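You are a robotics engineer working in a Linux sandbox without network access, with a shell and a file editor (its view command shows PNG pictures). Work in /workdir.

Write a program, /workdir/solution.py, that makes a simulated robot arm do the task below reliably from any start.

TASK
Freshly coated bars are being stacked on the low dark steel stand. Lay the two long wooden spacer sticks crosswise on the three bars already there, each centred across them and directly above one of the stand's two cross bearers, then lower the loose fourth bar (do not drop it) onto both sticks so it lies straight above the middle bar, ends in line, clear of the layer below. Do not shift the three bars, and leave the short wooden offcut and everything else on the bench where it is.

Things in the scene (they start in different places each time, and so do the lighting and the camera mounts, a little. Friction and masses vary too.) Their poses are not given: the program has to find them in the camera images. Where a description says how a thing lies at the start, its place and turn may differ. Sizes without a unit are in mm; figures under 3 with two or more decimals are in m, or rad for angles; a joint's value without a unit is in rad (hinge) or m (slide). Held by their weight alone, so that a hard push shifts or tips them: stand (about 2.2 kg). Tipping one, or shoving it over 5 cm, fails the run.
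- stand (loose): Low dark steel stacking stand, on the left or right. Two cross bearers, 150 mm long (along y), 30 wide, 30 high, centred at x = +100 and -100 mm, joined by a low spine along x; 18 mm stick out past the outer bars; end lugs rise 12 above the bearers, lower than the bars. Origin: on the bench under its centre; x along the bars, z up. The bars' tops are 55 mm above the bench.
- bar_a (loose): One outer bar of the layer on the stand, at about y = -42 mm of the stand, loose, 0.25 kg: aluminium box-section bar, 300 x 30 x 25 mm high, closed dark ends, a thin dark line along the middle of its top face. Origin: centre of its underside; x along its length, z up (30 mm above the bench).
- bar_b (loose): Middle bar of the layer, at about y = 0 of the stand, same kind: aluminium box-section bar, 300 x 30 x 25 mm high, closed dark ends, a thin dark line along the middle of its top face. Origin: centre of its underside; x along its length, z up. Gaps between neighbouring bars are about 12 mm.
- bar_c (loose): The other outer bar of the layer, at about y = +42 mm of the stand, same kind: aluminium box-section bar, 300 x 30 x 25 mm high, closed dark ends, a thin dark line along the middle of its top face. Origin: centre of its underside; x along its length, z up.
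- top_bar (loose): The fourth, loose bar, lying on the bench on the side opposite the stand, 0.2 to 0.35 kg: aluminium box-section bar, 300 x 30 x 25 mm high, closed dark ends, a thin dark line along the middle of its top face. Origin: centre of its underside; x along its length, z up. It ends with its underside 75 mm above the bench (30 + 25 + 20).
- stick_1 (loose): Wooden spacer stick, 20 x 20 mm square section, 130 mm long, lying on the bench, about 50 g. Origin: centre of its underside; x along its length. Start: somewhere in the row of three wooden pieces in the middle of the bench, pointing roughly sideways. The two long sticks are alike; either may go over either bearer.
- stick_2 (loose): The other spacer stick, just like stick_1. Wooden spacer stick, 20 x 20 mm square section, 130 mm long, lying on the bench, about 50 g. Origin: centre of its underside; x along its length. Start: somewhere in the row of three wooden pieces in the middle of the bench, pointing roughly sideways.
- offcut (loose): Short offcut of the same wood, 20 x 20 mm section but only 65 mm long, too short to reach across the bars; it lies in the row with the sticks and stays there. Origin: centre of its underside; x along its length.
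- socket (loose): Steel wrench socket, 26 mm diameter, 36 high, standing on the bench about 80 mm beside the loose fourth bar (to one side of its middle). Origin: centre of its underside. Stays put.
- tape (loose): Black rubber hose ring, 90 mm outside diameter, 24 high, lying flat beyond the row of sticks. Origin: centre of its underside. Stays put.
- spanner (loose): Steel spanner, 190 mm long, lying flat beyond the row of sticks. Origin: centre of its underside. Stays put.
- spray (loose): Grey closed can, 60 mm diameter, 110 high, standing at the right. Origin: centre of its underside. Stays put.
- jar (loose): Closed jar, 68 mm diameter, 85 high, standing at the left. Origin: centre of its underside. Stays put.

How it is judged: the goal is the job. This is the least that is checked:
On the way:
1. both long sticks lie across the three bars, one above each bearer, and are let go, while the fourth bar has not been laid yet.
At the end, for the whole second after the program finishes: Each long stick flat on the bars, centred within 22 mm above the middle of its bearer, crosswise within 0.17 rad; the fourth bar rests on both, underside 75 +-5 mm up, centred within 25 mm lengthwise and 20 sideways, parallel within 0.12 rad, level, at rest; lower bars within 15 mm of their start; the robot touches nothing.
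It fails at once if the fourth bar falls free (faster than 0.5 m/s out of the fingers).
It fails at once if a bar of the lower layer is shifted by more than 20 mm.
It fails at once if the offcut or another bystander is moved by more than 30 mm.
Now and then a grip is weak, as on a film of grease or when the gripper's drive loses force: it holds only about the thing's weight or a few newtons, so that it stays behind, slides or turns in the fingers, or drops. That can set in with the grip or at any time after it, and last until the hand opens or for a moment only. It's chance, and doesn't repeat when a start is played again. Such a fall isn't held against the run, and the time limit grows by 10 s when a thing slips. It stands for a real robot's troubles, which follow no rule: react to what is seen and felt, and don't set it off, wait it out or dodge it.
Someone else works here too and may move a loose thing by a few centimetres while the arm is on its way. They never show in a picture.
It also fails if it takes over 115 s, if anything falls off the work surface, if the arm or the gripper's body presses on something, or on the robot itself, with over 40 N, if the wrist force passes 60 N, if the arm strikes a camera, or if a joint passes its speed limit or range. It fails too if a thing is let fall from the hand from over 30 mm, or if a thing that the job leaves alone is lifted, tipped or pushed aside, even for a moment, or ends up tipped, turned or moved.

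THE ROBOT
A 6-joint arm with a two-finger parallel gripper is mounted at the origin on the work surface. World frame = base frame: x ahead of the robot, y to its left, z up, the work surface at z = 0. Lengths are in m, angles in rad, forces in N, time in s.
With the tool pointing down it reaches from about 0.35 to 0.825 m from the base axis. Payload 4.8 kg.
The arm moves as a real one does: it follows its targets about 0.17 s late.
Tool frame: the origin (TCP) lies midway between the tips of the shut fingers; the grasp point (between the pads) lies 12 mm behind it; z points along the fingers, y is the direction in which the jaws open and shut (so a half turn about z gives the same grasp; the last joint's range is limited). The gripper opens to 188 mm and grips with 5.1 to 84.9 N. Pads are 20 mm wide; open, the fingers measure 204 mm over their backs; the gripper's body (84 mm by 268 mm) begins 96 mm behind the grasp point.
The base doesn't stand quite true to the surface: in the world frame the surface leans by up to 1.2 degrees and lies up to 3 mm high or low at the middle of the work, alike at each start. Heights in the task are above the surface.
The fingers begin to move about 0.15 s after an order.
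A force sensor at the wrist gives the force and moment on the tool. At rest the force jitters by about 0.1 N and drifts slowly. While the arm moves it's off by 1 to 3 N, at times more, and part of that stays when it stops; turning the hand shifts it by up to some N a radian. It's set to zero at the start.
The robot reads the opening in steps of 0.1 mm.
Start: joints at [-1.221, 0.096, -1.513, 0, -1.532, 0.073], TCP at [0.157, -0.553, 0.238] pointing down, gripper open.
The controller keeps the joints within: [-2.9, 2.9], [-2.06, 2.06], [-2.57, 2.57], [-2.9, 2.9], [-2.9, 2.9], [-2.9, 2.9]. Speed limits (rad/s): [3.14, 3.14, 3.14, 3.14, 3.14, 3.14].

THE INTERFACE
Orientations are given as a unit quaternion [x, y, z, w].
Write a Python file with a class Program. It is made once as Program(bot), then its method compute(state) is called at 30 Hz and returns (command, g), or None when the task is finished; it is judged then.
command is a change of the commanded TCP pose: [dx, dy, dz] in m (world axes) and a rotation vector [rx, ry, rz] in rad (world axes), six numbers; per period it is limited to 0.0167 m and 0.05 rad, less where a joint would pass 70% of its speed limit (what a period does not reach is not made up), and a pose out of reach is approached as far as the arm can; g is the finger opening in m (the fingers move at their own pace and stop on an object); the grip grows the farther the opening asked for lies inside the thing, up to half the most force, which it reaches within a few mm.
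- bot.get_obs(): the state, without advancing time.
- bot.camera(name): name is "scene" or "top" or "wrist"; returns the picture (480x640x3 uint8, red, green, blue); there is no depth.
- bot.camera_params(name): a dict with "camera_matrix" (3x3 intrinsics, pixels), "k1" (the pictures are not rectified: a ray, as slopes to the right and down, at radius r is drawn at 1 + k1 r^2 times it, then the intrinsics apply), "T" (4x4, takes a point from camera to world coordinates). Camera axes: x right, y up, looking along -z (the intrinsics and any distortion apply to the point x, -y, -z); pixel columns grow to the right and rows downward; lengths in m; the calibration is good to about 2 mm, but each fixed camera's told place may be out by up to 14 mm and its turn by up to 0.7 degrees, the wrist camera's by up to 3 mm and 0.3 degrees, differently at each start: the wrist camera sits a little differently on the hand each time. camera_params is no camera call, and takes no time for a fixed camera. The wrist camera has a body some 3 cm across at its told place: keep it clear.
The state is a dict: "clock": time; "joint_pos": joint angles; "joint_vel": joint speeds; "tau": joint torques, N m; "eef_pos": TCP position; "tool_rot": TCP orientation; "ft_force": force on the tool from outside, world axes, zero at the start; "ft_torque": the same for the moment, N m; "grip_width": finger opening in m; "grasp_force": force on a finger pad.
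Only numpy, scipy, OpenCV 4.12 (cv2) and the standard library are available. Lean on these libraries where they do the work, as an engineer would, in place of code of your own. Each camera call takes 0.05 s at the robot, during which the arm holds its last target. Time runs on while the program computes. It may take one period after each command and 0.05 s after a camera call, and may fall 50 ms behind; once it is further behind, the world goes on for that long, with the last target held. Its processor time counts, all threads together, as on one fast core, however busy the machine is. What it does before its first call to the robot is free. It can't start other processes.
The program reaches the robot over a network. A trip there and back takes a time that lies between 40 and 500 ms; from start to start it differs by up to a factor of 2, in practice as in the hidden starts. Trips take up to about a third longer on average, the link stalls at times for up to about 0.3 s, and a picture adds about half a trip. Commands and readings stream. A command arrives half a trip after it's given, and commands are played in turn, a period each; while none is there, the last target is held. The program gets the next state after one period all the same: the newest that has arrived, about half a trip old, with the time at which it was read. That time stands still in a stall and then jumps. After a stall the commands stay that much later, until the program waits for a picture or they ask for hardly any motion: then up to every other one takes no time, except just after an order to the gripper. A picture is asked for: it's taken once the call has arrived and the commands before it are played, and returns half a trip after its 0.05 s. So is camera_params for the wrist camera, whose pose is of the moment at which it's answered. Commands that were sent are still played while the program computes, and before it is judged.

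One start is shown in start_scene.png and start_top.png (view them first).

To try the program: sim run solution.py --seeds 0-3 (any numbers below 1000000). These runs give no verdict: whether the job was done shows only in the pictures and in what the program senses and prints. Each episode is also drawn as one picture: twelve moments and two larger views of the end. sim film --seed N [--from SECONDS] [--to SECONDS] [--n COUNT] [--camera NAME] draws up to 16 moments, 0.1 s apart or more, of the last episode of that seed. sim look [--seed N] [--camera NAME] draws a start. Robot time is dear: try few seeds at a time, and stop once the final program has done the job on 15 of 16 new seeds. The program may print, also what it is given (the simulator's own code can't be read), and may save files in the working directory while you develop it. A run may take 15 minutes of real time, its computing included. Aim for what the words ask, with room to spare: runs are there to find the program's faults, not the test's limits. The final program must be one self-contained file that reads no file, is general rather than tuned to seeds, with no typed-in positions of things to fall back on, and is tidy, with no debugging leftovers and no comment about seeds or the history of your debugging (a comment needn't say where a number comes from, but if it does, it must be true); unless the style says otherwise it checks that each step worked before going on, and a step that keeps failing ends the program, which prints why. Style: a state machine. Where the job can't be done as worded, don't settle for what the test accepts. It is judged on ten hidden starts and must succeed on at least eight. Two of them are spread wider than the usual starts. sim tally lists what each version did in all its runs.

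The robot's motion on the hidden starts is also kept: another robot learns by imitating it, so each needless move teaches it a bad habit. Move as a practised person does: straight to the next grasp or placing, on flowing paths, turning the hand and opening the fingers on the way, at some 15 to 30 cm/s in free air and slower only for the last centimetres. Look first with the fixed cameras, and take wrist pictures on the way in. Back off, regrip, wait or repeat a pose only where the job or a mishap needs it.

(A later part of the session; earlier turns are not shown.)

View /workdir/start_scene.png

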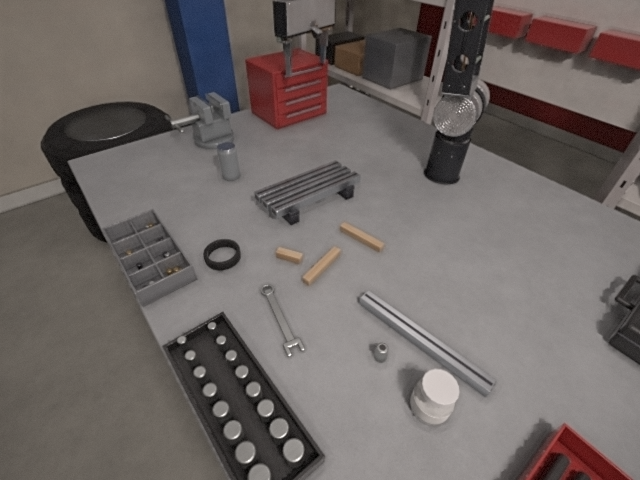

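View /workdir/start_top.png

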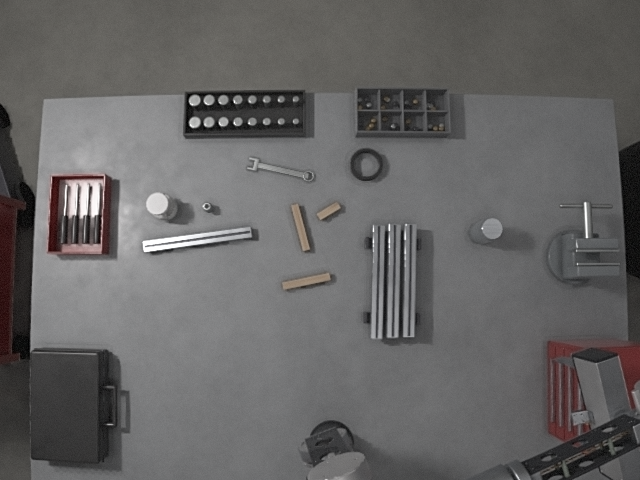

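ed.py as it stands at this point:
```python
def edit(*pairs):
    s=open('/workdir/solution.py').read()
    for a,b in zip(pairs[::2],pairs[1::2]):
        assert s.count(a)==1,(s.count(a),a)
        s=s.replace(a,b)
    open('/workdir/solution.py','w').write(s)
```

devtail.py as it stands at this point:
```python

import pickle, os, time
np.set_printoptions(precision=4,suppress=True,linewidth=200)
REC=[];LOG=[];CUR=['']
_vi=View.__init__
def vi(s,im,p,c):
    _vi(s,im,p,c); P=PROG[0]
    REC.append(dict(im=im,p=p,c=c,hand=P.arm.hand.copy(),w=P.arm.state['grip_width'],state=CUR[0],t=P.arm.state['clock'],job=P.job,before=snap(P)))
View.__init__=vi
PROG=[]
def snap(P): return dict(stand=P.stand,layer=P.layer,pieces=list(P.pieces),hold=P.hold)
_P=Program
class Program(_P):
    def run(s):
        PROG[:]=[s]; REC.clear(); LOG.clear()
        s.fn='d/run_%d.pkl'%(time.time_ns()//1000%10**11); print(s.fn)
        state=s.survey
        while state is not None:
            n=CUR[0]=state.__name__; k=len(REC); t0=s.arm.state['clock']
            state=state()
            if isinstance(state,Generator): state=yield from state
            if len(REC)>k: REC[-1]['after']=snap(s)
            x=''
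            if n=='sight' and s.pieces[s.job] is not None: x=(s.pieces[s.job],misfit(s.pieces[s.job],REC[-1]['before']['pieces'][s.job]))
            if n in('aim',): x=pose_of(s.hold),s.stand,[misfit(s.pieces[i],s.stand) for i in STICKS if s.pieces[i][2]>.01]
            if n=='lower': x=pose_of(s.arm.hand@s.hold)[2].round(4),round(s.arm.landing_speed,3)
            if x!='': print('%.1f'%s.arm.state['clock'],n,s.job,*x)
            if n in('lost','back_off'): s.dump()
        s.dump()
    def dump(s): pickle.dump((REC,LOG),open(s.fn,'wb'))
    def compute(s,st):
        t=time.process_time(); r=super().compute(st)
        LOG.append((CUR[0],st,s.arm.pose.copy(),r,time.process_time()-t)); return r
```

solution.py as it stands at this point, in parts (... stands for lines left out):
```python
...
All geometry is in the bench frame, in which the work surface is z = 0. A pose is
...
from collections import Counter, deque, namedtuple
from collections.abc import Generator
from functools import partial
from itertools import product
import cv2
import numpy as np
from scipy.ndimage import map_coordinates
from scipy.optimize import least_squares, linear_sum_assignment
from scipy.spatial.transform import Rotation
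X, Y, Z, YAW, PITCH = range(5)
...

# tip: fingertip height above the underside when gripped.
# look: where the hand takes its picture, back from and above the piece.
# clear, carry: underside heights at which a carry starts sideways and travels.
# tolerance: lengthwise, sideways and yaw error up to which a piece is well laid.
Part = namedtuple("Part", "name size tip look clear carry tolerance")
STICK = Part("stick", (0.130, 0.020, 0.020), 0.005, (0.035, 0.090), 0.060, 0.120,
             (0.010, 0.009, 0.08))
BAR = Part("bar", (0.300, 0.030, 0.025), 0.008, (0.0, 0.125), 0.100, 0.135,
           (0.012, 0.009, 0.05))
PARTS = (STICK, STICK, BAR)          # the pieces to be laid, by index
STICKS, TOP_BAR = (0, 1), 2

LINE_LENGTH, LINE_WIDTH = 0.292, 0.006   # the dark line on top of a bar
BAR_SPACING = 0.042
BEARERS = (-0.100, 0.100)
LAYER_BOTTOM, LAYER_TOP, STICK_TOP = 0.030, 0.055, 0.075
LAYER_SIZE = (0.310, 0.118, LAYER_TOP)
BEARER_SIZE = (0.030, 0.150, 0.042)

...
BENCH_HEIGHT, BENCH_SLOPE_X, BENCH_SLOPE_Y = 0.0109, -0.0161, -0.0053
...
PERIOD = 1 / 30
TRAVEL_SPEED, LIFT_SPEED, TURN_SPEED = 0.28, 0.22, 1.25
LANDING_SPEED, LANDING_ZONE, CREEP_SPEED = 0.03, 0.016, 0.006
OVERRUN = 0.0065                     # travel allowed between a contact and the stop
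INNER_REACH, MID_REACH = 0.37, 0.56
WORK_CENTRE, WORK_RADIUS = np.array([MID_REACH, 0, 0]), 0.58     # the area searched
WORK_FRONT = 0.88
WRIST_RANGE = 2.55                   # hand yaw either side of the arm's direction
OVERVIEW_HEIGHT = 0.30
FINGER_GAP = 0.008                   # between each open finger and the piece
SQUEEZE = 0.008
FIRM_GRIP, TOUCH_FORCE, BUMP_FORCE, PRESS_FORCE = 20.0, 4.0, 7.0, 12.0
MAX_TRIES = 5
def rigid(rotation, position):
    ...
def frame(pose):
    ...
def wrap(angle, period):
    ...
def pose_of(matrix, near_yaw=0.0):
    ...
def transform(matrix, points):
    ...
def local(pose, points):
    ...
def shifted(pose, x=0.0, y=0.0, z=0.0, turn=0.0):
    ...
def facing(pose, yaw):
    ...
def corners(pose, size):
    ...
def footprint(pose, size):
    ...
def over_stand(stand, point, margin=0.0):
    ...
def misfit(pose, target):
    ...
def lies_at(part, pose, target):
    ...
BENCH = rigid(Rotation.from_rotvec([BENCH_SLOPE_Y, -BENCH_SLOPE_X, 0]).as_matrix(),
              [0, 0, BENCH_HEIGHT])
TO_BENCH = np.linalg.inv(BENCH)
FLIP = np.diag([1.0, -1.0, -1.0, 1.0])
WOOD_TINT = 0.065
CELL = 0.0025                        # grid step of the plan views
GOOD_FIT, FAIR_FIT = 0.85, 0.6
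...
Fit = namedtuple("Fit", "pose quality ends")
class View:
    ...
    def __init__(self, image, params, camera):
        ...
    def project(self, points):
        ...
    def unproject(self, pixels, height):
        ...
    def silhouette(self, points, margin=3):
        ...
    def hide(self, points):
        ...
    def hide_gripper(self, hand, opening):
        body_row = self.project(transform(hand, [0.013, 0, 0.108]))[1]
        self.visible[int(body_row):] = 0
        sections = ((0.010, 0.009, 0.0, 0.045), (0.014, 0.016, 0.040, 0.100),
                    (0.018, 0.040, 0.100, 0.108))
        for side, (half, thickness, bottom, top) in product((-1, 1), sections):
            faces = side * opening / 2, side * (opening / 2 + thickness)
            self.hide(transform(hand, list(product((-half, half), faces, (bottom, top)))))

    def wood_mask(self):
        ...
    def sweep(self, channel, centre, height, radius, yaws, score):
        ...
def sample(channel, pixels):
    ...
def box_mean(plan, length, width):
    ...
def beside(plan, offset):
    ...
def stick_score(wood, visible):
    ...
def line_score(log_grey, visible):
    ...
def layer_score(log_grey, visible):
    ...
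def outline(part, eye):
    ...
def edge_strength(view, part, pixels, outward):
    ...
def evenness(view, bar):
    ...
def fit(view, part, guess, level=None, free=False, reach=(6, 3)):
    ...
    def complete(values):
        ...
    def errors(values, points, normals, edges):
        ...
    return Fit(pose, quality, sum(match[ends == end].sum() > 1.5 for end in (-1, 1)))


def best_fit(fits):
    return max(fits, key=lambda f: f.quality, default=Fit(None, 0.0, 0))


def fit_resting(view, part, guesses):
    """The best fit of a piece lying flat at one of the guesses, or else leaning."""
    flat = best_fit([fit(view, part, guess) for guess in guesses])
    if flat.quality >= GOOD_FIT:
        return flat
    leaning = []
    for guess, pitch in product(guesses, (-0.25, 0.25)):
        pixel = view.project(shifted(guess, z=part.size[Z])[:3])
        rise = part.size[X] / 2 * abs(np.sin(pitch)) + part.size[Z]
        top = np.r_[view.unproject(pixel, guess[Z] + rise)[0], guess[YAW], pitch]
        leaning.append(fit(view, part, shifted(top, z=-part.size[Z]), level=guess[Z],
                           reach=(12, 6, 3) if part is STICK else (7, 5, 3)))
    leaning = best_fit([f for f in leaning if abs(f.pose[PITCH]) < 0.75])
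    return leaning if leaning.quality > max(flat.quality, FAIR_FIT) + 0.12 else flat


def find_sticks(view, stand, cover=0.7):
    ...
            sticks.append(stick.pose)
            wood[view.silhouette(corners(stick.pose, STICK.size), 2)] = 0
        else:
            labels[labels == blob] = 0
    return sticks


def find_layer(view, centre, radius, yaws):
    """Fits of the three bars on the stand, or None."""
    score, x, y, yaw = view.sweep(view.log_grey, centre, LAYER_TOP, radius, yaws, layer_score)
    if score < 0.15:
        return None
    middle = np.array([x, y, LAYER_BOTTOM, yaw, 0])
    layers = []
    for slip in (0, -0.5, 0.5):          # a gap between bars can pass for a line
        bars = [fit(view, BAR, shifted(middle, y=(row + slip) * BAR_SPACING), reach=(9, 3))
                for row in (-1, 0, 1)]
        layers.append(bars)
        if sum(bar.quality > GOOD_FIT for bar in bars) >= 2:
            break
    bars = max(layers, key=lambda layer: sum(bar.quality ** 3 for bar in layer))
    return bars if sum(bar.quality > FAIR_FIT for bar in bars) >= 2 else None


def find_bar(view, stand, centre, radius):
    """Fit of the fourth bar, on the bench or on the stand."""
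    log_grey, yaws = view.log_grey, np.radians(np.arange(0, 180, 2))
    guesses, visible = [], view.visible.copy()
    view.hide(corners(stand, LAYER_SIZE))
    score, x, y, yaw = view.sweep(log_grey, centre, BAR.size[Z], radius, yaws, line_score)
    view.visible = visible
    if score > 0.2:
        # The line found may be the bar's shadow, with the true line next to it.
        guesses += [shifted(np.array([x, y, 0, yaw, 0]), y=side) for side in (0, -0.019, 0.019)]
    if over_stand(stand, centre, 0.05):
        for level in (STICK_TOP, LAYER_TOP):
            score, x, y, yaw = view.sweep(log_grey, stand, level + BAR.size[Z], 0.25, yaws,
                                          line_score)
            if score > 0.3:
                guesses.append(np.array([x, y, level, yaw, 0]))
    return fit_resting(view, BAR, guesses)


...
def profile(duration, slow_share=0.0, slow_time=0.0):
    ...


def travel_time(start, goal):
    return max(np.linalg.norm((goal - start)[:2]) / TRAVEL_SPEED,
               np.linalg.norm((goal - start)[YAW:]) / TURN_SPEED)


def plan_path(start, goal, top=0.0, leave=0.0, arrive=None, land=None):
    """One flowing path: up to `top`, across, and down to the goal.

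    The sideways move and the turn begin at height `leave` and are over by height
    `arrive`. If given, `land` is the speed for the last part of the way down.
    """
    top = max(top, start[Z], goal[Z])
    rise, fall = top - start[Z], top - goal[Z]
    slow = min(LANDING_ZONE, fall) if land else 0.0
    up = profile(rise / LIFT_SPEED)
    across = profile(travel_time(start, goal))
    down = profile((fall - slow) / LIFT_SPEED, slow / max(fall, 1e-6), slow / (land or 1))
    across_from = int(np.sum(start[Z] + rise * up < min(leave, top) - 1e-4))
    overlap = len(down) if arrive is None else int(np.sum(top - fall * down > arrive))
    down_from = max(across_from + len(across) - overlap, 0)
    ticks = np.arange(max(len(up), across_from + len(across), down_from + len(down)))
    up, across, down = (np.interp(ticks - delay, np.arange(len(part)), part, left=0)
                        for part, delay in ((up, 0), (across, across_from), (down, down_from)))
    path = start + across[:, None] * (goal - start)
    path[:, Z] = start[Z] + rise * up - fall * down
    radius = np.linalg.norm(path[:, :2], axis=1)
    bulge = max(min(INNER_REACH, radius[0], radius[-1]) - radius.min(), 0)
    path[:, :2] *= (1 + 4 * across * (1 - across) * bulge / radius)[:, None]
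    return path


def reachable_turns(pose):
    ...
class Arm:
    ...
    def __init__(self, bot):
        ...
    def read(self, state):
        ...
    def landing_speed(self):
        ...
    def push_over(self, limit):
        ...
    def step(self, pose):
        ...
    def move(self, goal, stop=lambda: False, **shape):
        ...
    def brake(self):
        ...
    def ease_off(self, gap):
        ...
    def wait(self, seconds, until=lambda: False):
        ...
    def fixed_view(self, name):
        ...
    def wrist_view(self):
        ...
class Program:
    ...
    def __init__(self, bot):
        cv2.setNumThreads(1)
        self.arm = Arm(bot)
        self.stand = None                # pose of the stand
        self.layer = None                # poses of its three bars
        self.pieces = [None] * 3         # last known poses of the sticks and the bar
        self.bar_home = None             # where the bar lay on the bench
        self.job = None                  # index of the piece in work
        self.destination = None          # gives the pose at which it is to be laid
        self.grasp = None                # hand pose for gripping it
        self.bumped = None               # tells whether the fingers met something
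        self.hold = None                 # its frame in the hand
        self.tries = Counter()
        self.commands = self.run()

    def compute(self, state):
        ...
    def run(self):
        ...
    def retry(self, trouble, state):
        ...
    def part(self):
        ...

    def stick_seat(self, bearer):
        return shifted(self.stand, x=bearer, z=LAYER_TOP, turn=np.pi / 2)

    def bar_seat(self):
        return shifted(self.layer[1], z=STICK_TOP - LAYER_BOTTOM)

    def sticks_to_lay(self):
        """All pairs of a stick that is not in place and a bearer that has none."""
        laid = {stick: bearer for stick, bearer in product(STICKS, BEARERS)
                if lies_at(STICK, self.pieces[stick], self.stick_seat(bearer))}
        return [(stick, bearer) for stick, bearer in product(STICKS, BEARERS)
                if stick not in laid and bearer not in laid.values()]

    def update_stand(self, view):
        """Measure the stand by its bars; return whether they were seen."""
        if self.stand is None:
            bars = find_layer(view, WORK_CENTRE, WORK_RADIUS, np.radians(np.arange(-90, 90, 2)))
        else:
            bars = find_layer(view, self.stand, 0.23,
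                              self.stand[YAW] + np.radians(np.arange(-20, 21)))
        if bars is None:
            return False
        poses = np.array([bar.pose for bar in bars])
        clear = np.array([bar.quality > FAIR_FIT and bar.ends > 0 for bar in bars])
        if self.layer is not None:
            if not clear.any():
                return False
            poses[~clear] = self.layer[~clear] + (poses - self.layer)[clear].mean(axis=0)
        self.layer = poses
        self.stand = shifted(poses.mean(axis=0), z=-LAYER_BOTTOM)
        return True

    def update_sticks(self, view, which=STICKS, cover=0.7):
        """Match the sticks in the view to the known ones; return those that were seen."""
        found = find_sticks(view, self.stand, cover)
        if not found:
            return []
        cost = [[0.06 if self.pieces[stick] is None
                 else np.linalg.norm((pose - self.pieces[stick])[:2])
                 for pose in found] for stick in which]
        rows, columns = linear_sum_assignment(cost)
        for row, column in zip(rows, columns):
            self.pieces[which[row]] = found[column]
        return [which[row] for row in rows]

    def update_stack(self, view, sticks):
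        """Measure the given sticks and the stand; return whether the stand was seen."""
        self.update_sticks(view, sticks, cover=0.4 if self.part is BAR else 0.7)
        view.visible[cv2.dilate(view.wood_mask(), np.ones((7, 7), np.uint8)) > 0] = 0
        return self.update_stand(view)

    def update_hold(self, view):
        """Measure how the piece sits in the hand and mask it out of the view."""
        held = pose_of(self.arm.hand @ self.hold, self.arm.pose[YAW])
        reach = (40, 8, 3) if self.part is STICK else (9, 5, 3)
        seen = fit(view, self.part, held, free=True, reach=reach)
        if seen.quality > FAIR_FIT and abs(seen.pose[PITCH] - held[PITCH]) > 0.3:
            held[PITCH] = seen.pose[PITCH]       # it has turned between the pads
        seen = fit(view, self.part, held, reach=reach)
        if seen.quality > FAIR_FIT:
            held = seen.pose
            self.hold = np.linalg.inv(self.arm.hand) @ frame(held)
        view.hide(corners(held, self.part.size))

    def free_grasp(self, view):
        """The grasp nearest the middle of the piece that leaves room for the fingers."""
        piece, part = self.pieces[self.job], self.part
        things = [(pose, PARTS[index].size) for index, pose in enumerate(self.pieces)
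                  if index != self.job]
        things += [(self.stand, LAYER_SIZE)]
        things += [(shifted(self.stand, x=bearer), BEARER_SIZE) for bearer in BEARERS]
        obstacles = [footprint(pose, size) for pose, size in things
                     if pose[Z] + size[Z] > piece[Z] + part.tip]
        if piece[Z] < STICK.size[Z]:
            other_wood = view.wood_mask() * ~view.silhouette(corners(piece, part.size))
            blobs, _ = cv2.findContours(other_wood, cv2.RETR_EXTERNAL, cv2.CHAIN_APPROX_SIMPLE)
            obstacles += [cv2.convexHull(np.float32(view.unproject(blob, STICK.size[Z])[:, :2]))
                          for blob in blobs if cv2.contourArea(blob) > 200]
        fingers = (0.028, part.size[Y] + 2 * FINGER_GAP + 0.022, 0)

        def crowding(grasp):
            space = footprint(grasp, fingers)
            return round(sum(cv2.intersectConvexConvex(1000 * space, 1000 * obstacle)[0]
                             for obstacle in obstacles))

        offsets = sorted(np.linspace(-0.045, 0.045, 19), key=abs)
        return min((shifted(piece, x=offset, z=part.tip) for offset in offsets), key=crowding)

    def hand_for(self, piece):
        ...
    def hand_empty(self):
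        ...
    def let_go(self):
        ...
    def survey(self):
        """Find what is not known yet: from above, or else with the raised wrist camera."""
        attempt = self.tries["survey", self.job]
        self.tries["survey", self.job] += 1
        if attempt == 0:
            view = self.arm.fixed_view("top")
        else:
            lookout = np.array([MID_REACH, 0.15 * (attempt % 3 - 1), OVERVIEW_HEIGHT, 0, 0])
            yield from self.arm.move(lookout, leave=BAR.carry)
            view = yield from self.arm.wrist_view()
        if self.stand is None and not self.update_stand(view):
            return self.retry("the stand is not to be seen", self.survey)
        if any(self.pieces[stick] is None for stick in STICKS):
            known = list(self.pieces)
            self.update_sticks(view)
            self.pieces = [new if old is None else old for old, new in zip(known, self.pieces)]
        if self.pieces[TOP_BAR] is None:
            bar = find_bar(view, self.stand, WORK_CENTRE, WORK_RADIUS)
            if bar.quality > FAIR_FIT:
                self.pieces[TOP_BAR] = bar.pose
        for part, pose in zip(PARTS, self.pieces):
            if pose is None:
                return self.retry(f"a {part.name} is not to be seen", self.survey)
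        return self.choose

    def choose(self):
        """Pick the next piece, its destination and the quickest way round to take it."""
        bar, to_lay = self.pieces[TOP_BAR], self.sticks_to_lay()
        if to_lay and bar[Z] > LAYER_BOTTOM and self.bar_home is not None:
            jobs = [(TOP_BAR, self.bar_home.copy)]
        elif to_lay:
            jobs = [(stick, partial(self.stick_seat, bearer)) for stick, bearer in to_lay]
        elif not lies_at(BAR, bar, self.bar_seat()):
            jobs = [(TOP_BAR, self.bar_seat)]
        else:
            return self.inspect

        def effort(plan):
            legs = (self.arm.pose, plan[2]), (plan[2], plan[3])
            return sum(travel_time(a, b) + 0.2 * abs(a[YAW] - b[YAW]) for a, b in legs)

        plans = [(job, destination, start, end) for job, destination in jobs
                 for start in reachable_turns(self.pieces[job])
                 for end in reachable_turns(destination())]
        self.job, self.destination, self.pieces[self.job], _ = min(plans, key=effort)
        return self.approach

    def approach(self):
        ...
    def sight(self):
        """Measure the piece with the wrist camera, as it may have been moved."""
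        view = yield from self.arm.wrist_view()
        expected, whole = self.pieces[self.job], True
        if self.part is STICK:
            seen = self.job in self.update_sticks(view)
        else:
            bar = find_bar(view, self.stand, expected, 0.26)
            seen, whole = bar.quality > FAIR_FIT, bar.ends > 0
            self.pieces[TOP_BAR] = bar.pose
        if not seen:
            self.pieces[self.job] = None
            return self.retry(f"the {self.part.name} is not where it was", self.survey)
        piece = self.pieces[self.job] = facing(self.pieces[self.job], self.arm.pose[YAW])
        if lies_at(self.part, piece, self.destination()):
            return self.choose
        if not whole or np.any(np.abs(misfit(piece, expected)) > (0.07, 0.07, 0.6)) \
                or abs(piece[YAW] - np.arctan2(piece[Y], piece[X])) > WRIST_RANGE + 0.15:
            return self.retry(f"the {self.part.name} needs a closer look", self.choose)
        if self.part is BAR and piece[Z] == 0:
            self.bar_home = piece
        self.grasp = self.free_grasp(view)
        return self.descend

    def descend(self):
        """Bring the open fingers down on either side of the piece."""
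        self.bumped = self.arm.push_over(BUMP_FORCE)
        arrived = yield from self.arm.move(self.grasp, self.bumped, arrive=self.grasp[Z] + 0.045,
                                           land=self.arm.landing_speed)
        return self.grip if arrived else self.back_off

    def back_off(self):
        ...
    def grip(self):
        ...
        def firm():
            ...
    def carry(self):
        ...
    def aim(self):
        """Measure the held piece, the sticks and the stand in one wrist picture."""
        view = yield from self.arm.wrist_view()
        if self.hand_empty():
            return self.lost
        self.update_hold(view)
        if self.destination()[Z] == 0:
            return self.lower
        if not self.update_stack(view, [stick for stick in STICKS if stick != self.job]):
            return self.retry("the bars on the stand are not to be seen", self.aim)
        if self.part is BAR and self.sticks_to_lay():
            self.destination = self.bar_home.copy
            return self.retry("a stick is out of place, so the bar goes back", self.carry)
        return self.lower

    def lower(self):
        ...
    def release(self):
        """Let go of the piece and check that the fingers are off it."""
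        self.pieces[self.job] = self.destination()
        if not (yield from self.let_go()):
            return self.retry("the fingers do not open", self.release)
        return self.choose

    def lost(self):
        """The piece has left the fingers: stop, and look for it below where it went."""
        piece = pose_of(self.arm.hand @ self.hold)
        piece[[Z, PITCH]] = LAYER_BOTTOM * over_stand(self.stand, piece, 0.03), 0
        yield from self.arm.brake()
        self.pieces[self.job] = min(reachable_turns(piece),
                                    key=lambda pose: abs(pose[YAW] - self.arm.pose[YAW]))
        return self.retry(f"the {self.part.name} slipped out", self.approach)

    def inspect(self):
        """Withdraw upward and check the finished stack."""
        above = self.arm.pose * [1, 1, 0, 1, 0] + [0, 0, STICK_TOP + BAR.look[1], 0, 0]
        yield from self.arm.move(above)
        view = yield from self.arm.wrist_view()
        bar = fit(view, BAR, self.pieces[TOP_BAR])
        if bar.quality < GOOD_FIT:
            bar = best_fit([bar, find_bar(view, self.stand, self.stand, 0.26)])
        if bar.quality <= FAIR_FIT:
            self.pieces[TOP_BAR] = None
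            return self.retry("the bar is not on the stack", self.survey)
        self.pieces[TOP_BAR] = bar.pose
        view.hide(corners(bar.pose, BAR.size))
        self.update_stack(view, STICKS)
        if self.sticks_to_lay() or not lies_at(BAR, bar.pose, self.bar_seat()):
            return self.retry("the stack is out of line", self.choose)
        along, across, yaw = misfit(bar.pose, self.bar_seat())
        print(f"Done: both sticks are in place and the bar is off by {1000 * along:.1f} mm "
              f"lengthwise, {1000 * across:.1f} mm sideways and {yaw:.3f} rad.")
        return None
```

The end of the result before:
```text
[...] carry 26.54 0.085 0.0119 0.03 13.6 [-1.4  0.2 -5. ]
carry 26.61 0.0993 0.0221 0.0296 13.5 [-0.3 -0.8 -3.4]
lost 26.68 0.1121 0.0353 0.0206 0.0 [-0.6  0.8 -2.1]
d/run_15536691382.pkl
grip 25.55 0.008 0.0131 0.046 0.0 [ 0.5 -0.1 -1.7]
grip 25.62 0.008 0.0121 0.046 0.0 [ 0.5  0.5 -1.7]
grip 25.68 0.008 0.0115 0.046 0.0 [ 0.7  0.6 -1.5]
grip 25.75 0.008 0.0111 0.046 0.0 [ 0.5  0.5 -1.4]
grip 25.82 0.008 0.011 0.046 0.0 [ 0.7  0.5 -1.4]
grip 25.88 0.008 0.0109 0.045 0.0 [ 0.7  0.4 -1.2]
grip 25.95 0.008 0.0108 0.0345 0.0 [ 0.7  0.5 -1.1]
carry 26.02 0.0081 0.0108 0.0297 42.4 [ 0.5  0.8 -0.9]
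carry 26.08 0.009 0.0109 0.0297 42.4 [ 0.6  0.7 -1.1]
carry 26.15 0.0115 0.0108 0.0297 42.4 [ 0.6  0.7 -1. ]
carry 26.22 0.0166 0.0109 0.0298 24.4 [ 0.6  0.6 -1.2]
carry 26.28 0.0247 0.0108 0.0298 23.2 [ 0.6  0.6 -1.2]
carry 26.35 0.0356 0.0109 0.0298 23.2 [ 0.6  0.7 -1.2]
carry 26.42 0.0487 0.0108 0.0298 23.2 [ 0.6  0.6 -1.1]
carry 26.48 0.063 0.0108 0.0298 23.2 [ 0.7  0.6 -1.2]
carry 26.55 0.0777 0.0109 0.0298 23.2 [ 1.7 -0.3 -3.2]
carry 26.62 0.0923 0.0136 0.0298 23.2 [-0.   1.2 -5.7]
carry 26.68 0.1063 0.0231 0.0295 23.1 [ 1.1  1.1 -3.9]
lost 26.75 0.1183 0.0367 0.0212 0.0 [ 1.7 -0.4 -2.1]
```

```bash
cd /workdir; python3 - <<'E'
from ed import edit
s=open('solution.py').read()
def between(a,b): i=s.index(a); return s[i:s.index(b,i)]
edit("0.292, 0.006 ","0.292, 0.0064",
"[0.013, 0, 0.108]","[0.047, 0, 0.150]","(0.018, 0.040, 0.100, 0.108)","(0.018, 0.036, 0.100, 0.102)",
between("def fit_resting","def find_layer"),
'''def supported(pose, stand):
    """Whether a piece can rest there: on the stand if over it, else on the bench."""
    if pose[Z] < LAYER_TOP - 0.001:
        return not over_stand(stand, pose, -0.005)
    return over_stand(stand, pose, 0.02)


def fit_resting(view, part, guesses, stand):
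    """The best fit of a piece lying flat at one of the guesses, or else leaning."""
    flat = [fit(view, part, guess) for guess in guesses]
    flat = best_fit([f for f in flat if supported(f.pose, stand)])
    if flat.quality >= GOOD_FIT:
        return flat
    leaning = []
    for guess, pitch in product(guesses, (-0.25, 0.25)):
        pixel = view.project(shifted(guess, z=part.size[Z])[:3])
        rise = part.size[X] / 2 * abs(np.sin(pitch)) + part.size[Z]
        top = np.r_[view.unproject(pixel, guess[Z] + rise)[0], guess[YAW], pitch]
        leaning.append(fit(view, part, shifted(top, z=-part.size[Z]), level=guess[Z],
                           reach=(12, 6, 3) if part is STICK else (7, 5, 3)))
    leaning = best_fit([f for f in leaning
                        if abs(f.pose[PITCH]) < 0.75 and supported(f.pose, stand)])
    return leaning if leaning.quality > max(flat.quality, FAIR_FIT) + 0.12 else flat


def find_sticks(view, stand):
    """Poses of the long sticks that show nearly whole; the offcut is too short to pass."""
    count, labels, stats, centroids = cv2.connectedComponentsWithStats(view.wood_mask())
    wood = (labels > 0).astype(np.float32)
    yaws = np.radians(np.arange(0, 180, 4))
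    sticks = []
    for blob in 1 + np.argsort(-stats[1:count, cv2.CC_STAT_AREA])[:5].repeat(2):
        if wood[labels == blob].sum() < 150:
            continue
        guesses = []
        for level in (0.0, LAYER_TOP):
            height = level + 0.75 * STICK.size[Z]
            centre = view.unproject(centroids[blob], height)[0]
            if level == 0 or over_stand(stand, centre, 0.04):
                score, x, y, yaw = view.sweep(wood, centre, height, 0.13, yaws, stick_score)
                if score > 0.7:
                    guesses.append(np.array([x, y, level, yaw, 0]))
        stick = fit_resting(view, STICK, guesses, stand)
        if stick.quality > FAIR_FIT:
            sticks.append(stick.pose)
            wood[view.silhouette(corners(stick.pose, STICK.size), 2)] = 0
        else:
            labels[labels == blob] = 0
    return sticks


def stick_gone(view, pose):
    """Whether the picture shows something other than wood where a stick should be."""
    spine = [(x, 0, STICK.size[Z]) for x in np.linspace(-0.06, 0.06, 25)]
    pixels = view.project(transform(frame(pose), spine))
    bare = (sample(view.visible, pixels) > 0.99) & (sample(np.float32(view.wood), pixels) < 0.5)
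    return bare.sum() > 2


''',
"    return fit_resting(view, BAR, guesses)","    return fit_resting(view, BAR, guesses, stand)",
"(0.010, 0.009, 0.08)","(0.013, 0.012, 0.10)","(0.012, 0.009, 0.05)","(0.014, 0.011, 0.06)",
"arrive=None, land=None):","arrive=None, land=None, zone=LANDING_ZONE):",
"for the last part of the way down","for the last `zone` of the way down","min(LANDING_ZONE, fall)","min(zone, fall)",
between("        self.layer = poses\n","    def update_hold"),
'''        stand = shifted(poses.mean(axis=0), z=-LAYER_BOTTOM)
        for index, piece in enumerate(self.pieces):      # what lies on it goes with it
            if piece is not None and over_stand(self.stand, piece):
                relative = np.linalg.inv(frame(self.stand)) @ frame(piece)
                self.pieces[index] = pose_of(frame(stand) @ relative, piece[YAW])
        self.stand, self.layer = stand, poses
        return True

    def update_sticks(self, view, wanted):
        """Find the wanted sticks anew, near where they were; None if they are not in view."""
        found = find_sticks(view, self.stand)
        lying = [stick for stick in STICKS if self.hold is None or stick != self.job]
        cost = np.array([[0.06 if self.pieces[stick] is None
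                          else np.linalg.norm((pose - self.pieces[stick])[:2])
                          for pose in found] for stick in lying])
        matched = {lying[row]: found[column]
                   for row, column in zip(*linear_sum_assignment(np.sqrt(cost)))}
        for stick in wanted:
            self.pieces[stick] = matched.get(stick)

    def update_stack(self, view):
        """Measure the stand and check the sticks on it; return whether it was seen."""
        visible = view.visible.copy()
        view.visible[cv2.dilate(view.wood_mask(), np.ones((7, 7), np.uint8)) > 0] = 0
        seen = self.update_stand(view)
        view.visible = visible
        gone = [stick for stick in self.laid_sticks() if stick_gone(view, self.pieces[stick])]
        if gone:
            self.update_sticks(view, gone)
        return seen

''',
between("    def sticks_to_lay","        return [(stick, bearer)"),
'''    def laid_sticks(self):
        """The sticks that are in place, each with its bearer."""
        return {stick: bearer for stick, bearer in product(STICKS, BEARERS)
                if lies_at(STICK, self.pieces[stick], self.stick_seat(bearer))}

    def sticks_to_lay(self):
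        """All pairs of a stick that is not in place and a bearer that has none."""
        laid = self.laid_sticks()
''',
between("    def free_grasp","        fingers = (0.028"),
'''    def free_grasp(self, view):
        """The roomiest grasp near the middle of the piece, and whether it is still crowded."""
        piece, part = self.pieces[self.job], self.part
        things = [(self.stand, LAYER_SIZE)]
        things += [(shifted(self.stand, x=bearer), BEARER_SIZE) for bearer in BEARERS]
        things += [(self.pieces[TOP_BAR], BAR.size)] * (part is STICK)
        obstacles = [footprint(pose, size) for pose, size in things
                     if pose[Z] + size[Z] > piece[Z] + part.tip]
        wood_top = STICK_TOP if over_stand(self.stand, piece) else STICK.size[Z]
        if wood_top > piece[Z] + part.tip:
            other_wood = view.wood_mask() * ~view.silhouette(corners(piece, part.size), 5)
            blobs, _ = cv2.findContours(other_wood, cv2.RETR_EXTERNAL, cv2.CHAIN_APPROX_SIMPLE)
            obstacles += [cv2.convexHull(np.float32(view.unproject(blob, wood_top)[:, :2]))
                          for blob in blobs if cv2.contourArea(blob) > 200]
''',
'''        return min((shifted(piece, x=offset, z=part.tip) for offset in offsets), key=crowding)
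''','''        grasp = min((shifted(piece, x=offset, z=part.tip) for offset in offsets), key=crowding)
        return grasp, crowding(grasp) > 0
''',
"self.grasp = self.free_grasp(view)","self.grasp, self.crowded = self.free_grasp(view)",
"        self.bumped = None               # tells whether the fingers met something\n","        self.crowded = False             # whether the fingers may meet something there\n",
"# its frame in the hand","# its frame in the hand, while it is held",
between("        self.bumped = self.arm.push_over","        return self.grip if"),
'''        arm, wary = self.arm, self.crowded or self.grasp[PITCH] != 0
        zone = LAYER_TOP if wary else LANDING_ZONE
        arrived = yield from arm.move(self.grasp, arm.push_over(BUMP_FORCE), zone=zone,
                                      arrive=self.grasp[Z] + zone + 0.03, land=arm.landing_speed)
''',
between("        if any(self.pieces[stick] is None","        if self.pieces[TOP_BAR] is None"),
'''        self.update_sticks(view, [stick for stick in STICKS if self.pieces[stick] is None])
''',
'''        bar, to_lay = self.pieces[TOP_BAR], self.sticks_to_lay()
''','''        if any(piece is None for piece in self.pieces):
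            return self.survey
        bar, to_lay = self.pieces[TOP_BAR], self.sticks_to_lay()
''',
between("            seen = self.job in self.update_sticks(view)",'            return self.retry(f"the {self.part.name} is not where'),
'''            self.update_sticks(view, [self.job])
        else:
            bar = find_bar(view, self.stand, expected, 0.26)
            self.pieces[TOP_BAR] = bar.pose if bar.quality > FAIR_FIT else None
            whole = bar.ends > 0
        if self.pieces[self.job] is None:
''',
"self.update_stack(view, [stick for stick in STICKS if stick != self.job])","self.update_stack(view)",
"self.update_stack(view, STICKS)","self.update_stack(view)",
"        self.pieces[self.job] = self.destination()\n","        self.pieces[self.job], self.hold = self.destination(), None\n",
'''        piece = pose_of(self.arm.hand @ self.hold)
        piece[[Z, PITCH]] = LAYER_BOTTOM * over_stand(self.stand, piece, 0.03), 0
''','''        piece, self.hold = pose_of(self.arm.hand @ self.hold), None
        piece[[Z, PITCH]] = LAYER_TOP * over_stand(self.stand, piece, 0.03), 0
''',
'''        if not whole or np.any(np.abs(misfit(piece, expected)) > (0.07, 0.07, 0.6)) \\
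                or abs(piece[YAW] - np.arctan2(piece[Y], piece[X])) > WRIST_RANGE + 0.15:
''','''        far_off = np.any(np.abs(misfit(piece, expected)) > (0.08, 0.08, 0.6))
        twisted = abs(piece[YAW] - np.arctan2(piece[Y], piece[X])) > WRIST_RANGE + 0.15
        if far_off or twisted or not whole:
''')
t=open('devtail.py').read()
t=t.replace("if n in('lost','back_off'): s.dump()","if n in('lost','back_off') or (n in('sight','survey') and s.arm.state['clock']>50): s.dump()").replace("if s.pieces[i][2]>.01","if s.pieces[i] is not None and s.pieces[i][2]>.01").replace("if n in('aim',):","if n=='aim' and s.hold is not None:")
open('devtail.py','w').write(t)
E
cat solution.py devtail.py > dev.py; sim run dev.py --seeds 3,5,6,7 || true
```

```text
seed 3: ran (34.81 s, 0.88 s of it while the program computed)
  peaks (forces smoothed over 0.04 s; joint_speed as a share of its limit): {'wrist_N': 10.36, 'joint_speed': 0.54}; upsets: ['stick_1 was moved 25 mm at 3.4 s']
  printed:
    d/run_16816773748.pkl
    4.5 sight 0 [ 0.5697 -0.0617  0.      0.1302  0.    ] [-0.0103  0.0346  0.0017]
    9.1 aim 0 [-0.0004 -0.0008 -0.0048 -0.0024  0.0006] [ 0.5996 -0.2248  0.      0.0443  0.    ] []
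    10.8 lower 0 0.0549 0.029
    13.8 sight 1 [0.573  0.0588 0.     0.0533 0.    ] [-0.0026  0.0112  0.0105]
    18.4 aim 1 [ 0.0023 -0.0007 -0.0031  0.002  -0.0034] [ 0.6    -0.2276  0.      0.0437  0.    ] [array([-0.1   ,  0.    , -1.5708])]
    20.1 lower 1 0.055 0.029
    23.8 sight 2 [ 0.5616  0.3142  0.     -0.6465 -0.    ] [-0.0074  0.006   0.0105]
    29.2 aim 2 [-0.0004 -0.001  -0.007   0.      0.0002] [ 0.6019 -0.2257  0.      0.0416  0.    ] [array([-0.1   ,  0.    , -1.5708]), array([ 0.1   ,  0.    , -1.5708])]
    31.3 lower 2 0.0747 0.029
    Done: both sticks are in place and the bar is off by 3.2 mm lengthwise, 2.6 mm sideways and 0.000 rad.
seed 5: ran (35.93 s, 1.02 s of it while the program computed)
  peaks (forces smoothed over 0.04 s; joint_speed as a share of its limit): {'wrist_N': 10.37, 'joint_speed': 0.58}
  printed:
    d/run_16817408515.pkl
    4.6 sight 1 [ 0.4906  0.0093  0.     -0.0665 -0.    ] [ 0.0041 -0.0015  0.0139]
    9.3 aim 1 [-0.0007 -0.0008 -0.0052 -0.0054  0.0007] [ 0.5229 -0.3489  0.     -0.0759  0.    ] []
    11.0 lower 1 0.055 0.029
    14.1 sight 0 [ 0.6732 -0.0187  0.      0.5289  0.    ] [ 0.0058 -0.0011  0.0208]
    18.8 aim 0 [ 0.0009 -0.0009 -0.0043 -0.0023 -0.0012] [ 0.5251 -0.3506  0.     -0.0769  0.    ] [array([-0.1   , -0.    , -1.5708])]
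    20.4 lower 0 0.0549 0.029
    24.5 sight 2 [0.4921 0.2839 0.     1.722  0.    ] [ 0.0025 -0.0003  0.0174]
    30.3 aim 2 [ 0.0001 -0.0015 -0.0079  0.0008 -0.0005] [ 0.5249 -0.353   0.     -0.077   0.    ] [array([ 0.1   ,  0.    , -1.5708]), array([-0.1   , -0.    , -1.5708])]
    32.5 lower 2 0.0747 0.029
    Done: both sticks are in place and the bar is off by 1.3 mm lengthwise, 1.8 mm sideways and -0.000 rad.
seed 6: ran (38.0 s, 1.23 s of it while the program computed)
  peaks (forces smoothed over 0.04 s; joint_speed as a share of its limit): {'wrist_N': 9.64, 'joint_speed': 0.52}
  printed:
    d/run_16817442763.pkl
    5.1 sight 1 [ 0.6387  0.0117  0.     -0.791  -0.    ] [-0.0025  0.0053  0.0018]
    9.1 aim 1 [-0.0021 -0.002  -0.0048  0.0043  0.0004] [ 0.5369  0.1747  0.     -0.0426  0.    ] []
    10.8 lower 1 0.0551 0.029
    13.9 sight 0 [ 0.5222 -0.1147  0.      0.17    0.    ] [0.0019 0.0052 0.0078]
    18.5 aim 0 [-0.0004 -0.0016 -0.0025 -0.0045 -0.0011] [ 0.5402  0.1758  0.     -0.0385  0.    ] [array([ 0.1   ,  0.    , -1.5708])]
    20.1 lower 0 0.0551 0.029
    23.6 sight 2 [ 0.5659 -0.2652  0.      0.1748  0.    ] [0.0019 0.0051 0.0044]
    26.6 s: the bar slipped out; trying again.
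    27.4 sight 2 [ 0.5606 -0.2628  0.      0.1779  0.    ] [-0.0007  0.0004  0.0036]
    32.5 aim 2 [ 0.001  -0.002  -0.0076 -0.0002  0.0004] [ 0.5377  0.1739  0.     -0.0427  0.    ] [array([-0.1   , -0.    , -1.5708]), array([ 0.1   , -0.    , -1.5708])]
    34.5 lower 2 0.075 0.029
    Done: both sticks are in place and the bar is off by -1.8 mm lengthwise, 0.3 mm sideways and -0.005 rad.
seed 7: ran (34.7 s, 0.91 s of it while the program computed)
  peaks (forces smoothed over 0.04 s; joint_speed as a share of its limit): {'wrist_N': 12.04, 'joint_speed': 0.31}
  printed:
    d/run_16817468842.pkl
    4.7 sight 0 [ 0.5189 -0.0226  0.     -2.0737 -0.    ] [-0.0025 -0.0025  0.0093]
    9.0 aim 0 [-0.0003  0.0004 -0.0049  0.0028  0.0003] [ 0.4445 -0.2569  0.     -0.0989  0.    ] []
    10.7 lower 0 0.055 0.029
    13.4 sight 1 [ 0.6936 -0.0827  0.     -1.963  -0.    ] [-0.0022 -0.0021  0.0047]
    18.2 aim 1 [ 0.      0.0004 -0.0041 -0.0016 -0.0009] [ 0.4432 -0.2534  0.     -0.0981  0.    ] [array([ 0.1   , -0.    , -1.5708])]
    19.8 lower 1 0.0548 0.029
    23.7 sight 2 [0.5694 0.3107 0.     1.0271 0.    ] [0.0019 0.0006 0.0072]
    29.2 aim 2 [ 0.0023 -0.0002 -0.0078  0.004  -0.0013] [ 0.4474 -0.2554  0.     -0.0944  0.    ] [array([ 0.1   , -0.    , -1.5708]), array([-0.1   , -0.    , -1.5708])]
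    31.2 lower 2 0.0746 0.029
    Done: both sticks are in place and the bar is off by 2.7 mm lengthwise, -0.2 mm sideways and 0.004 rad.
seed 3 drawn, picture: /workdir/pics/film_12_3.png
seed 5 drawn, picture: /workdir/pics/film_12_5.png
seed 6 drawn, picture: /workdir/pics/film_12_6.png
seed 7 drawn, picture: /workdir/pics/film_12_7.png
4 run
```

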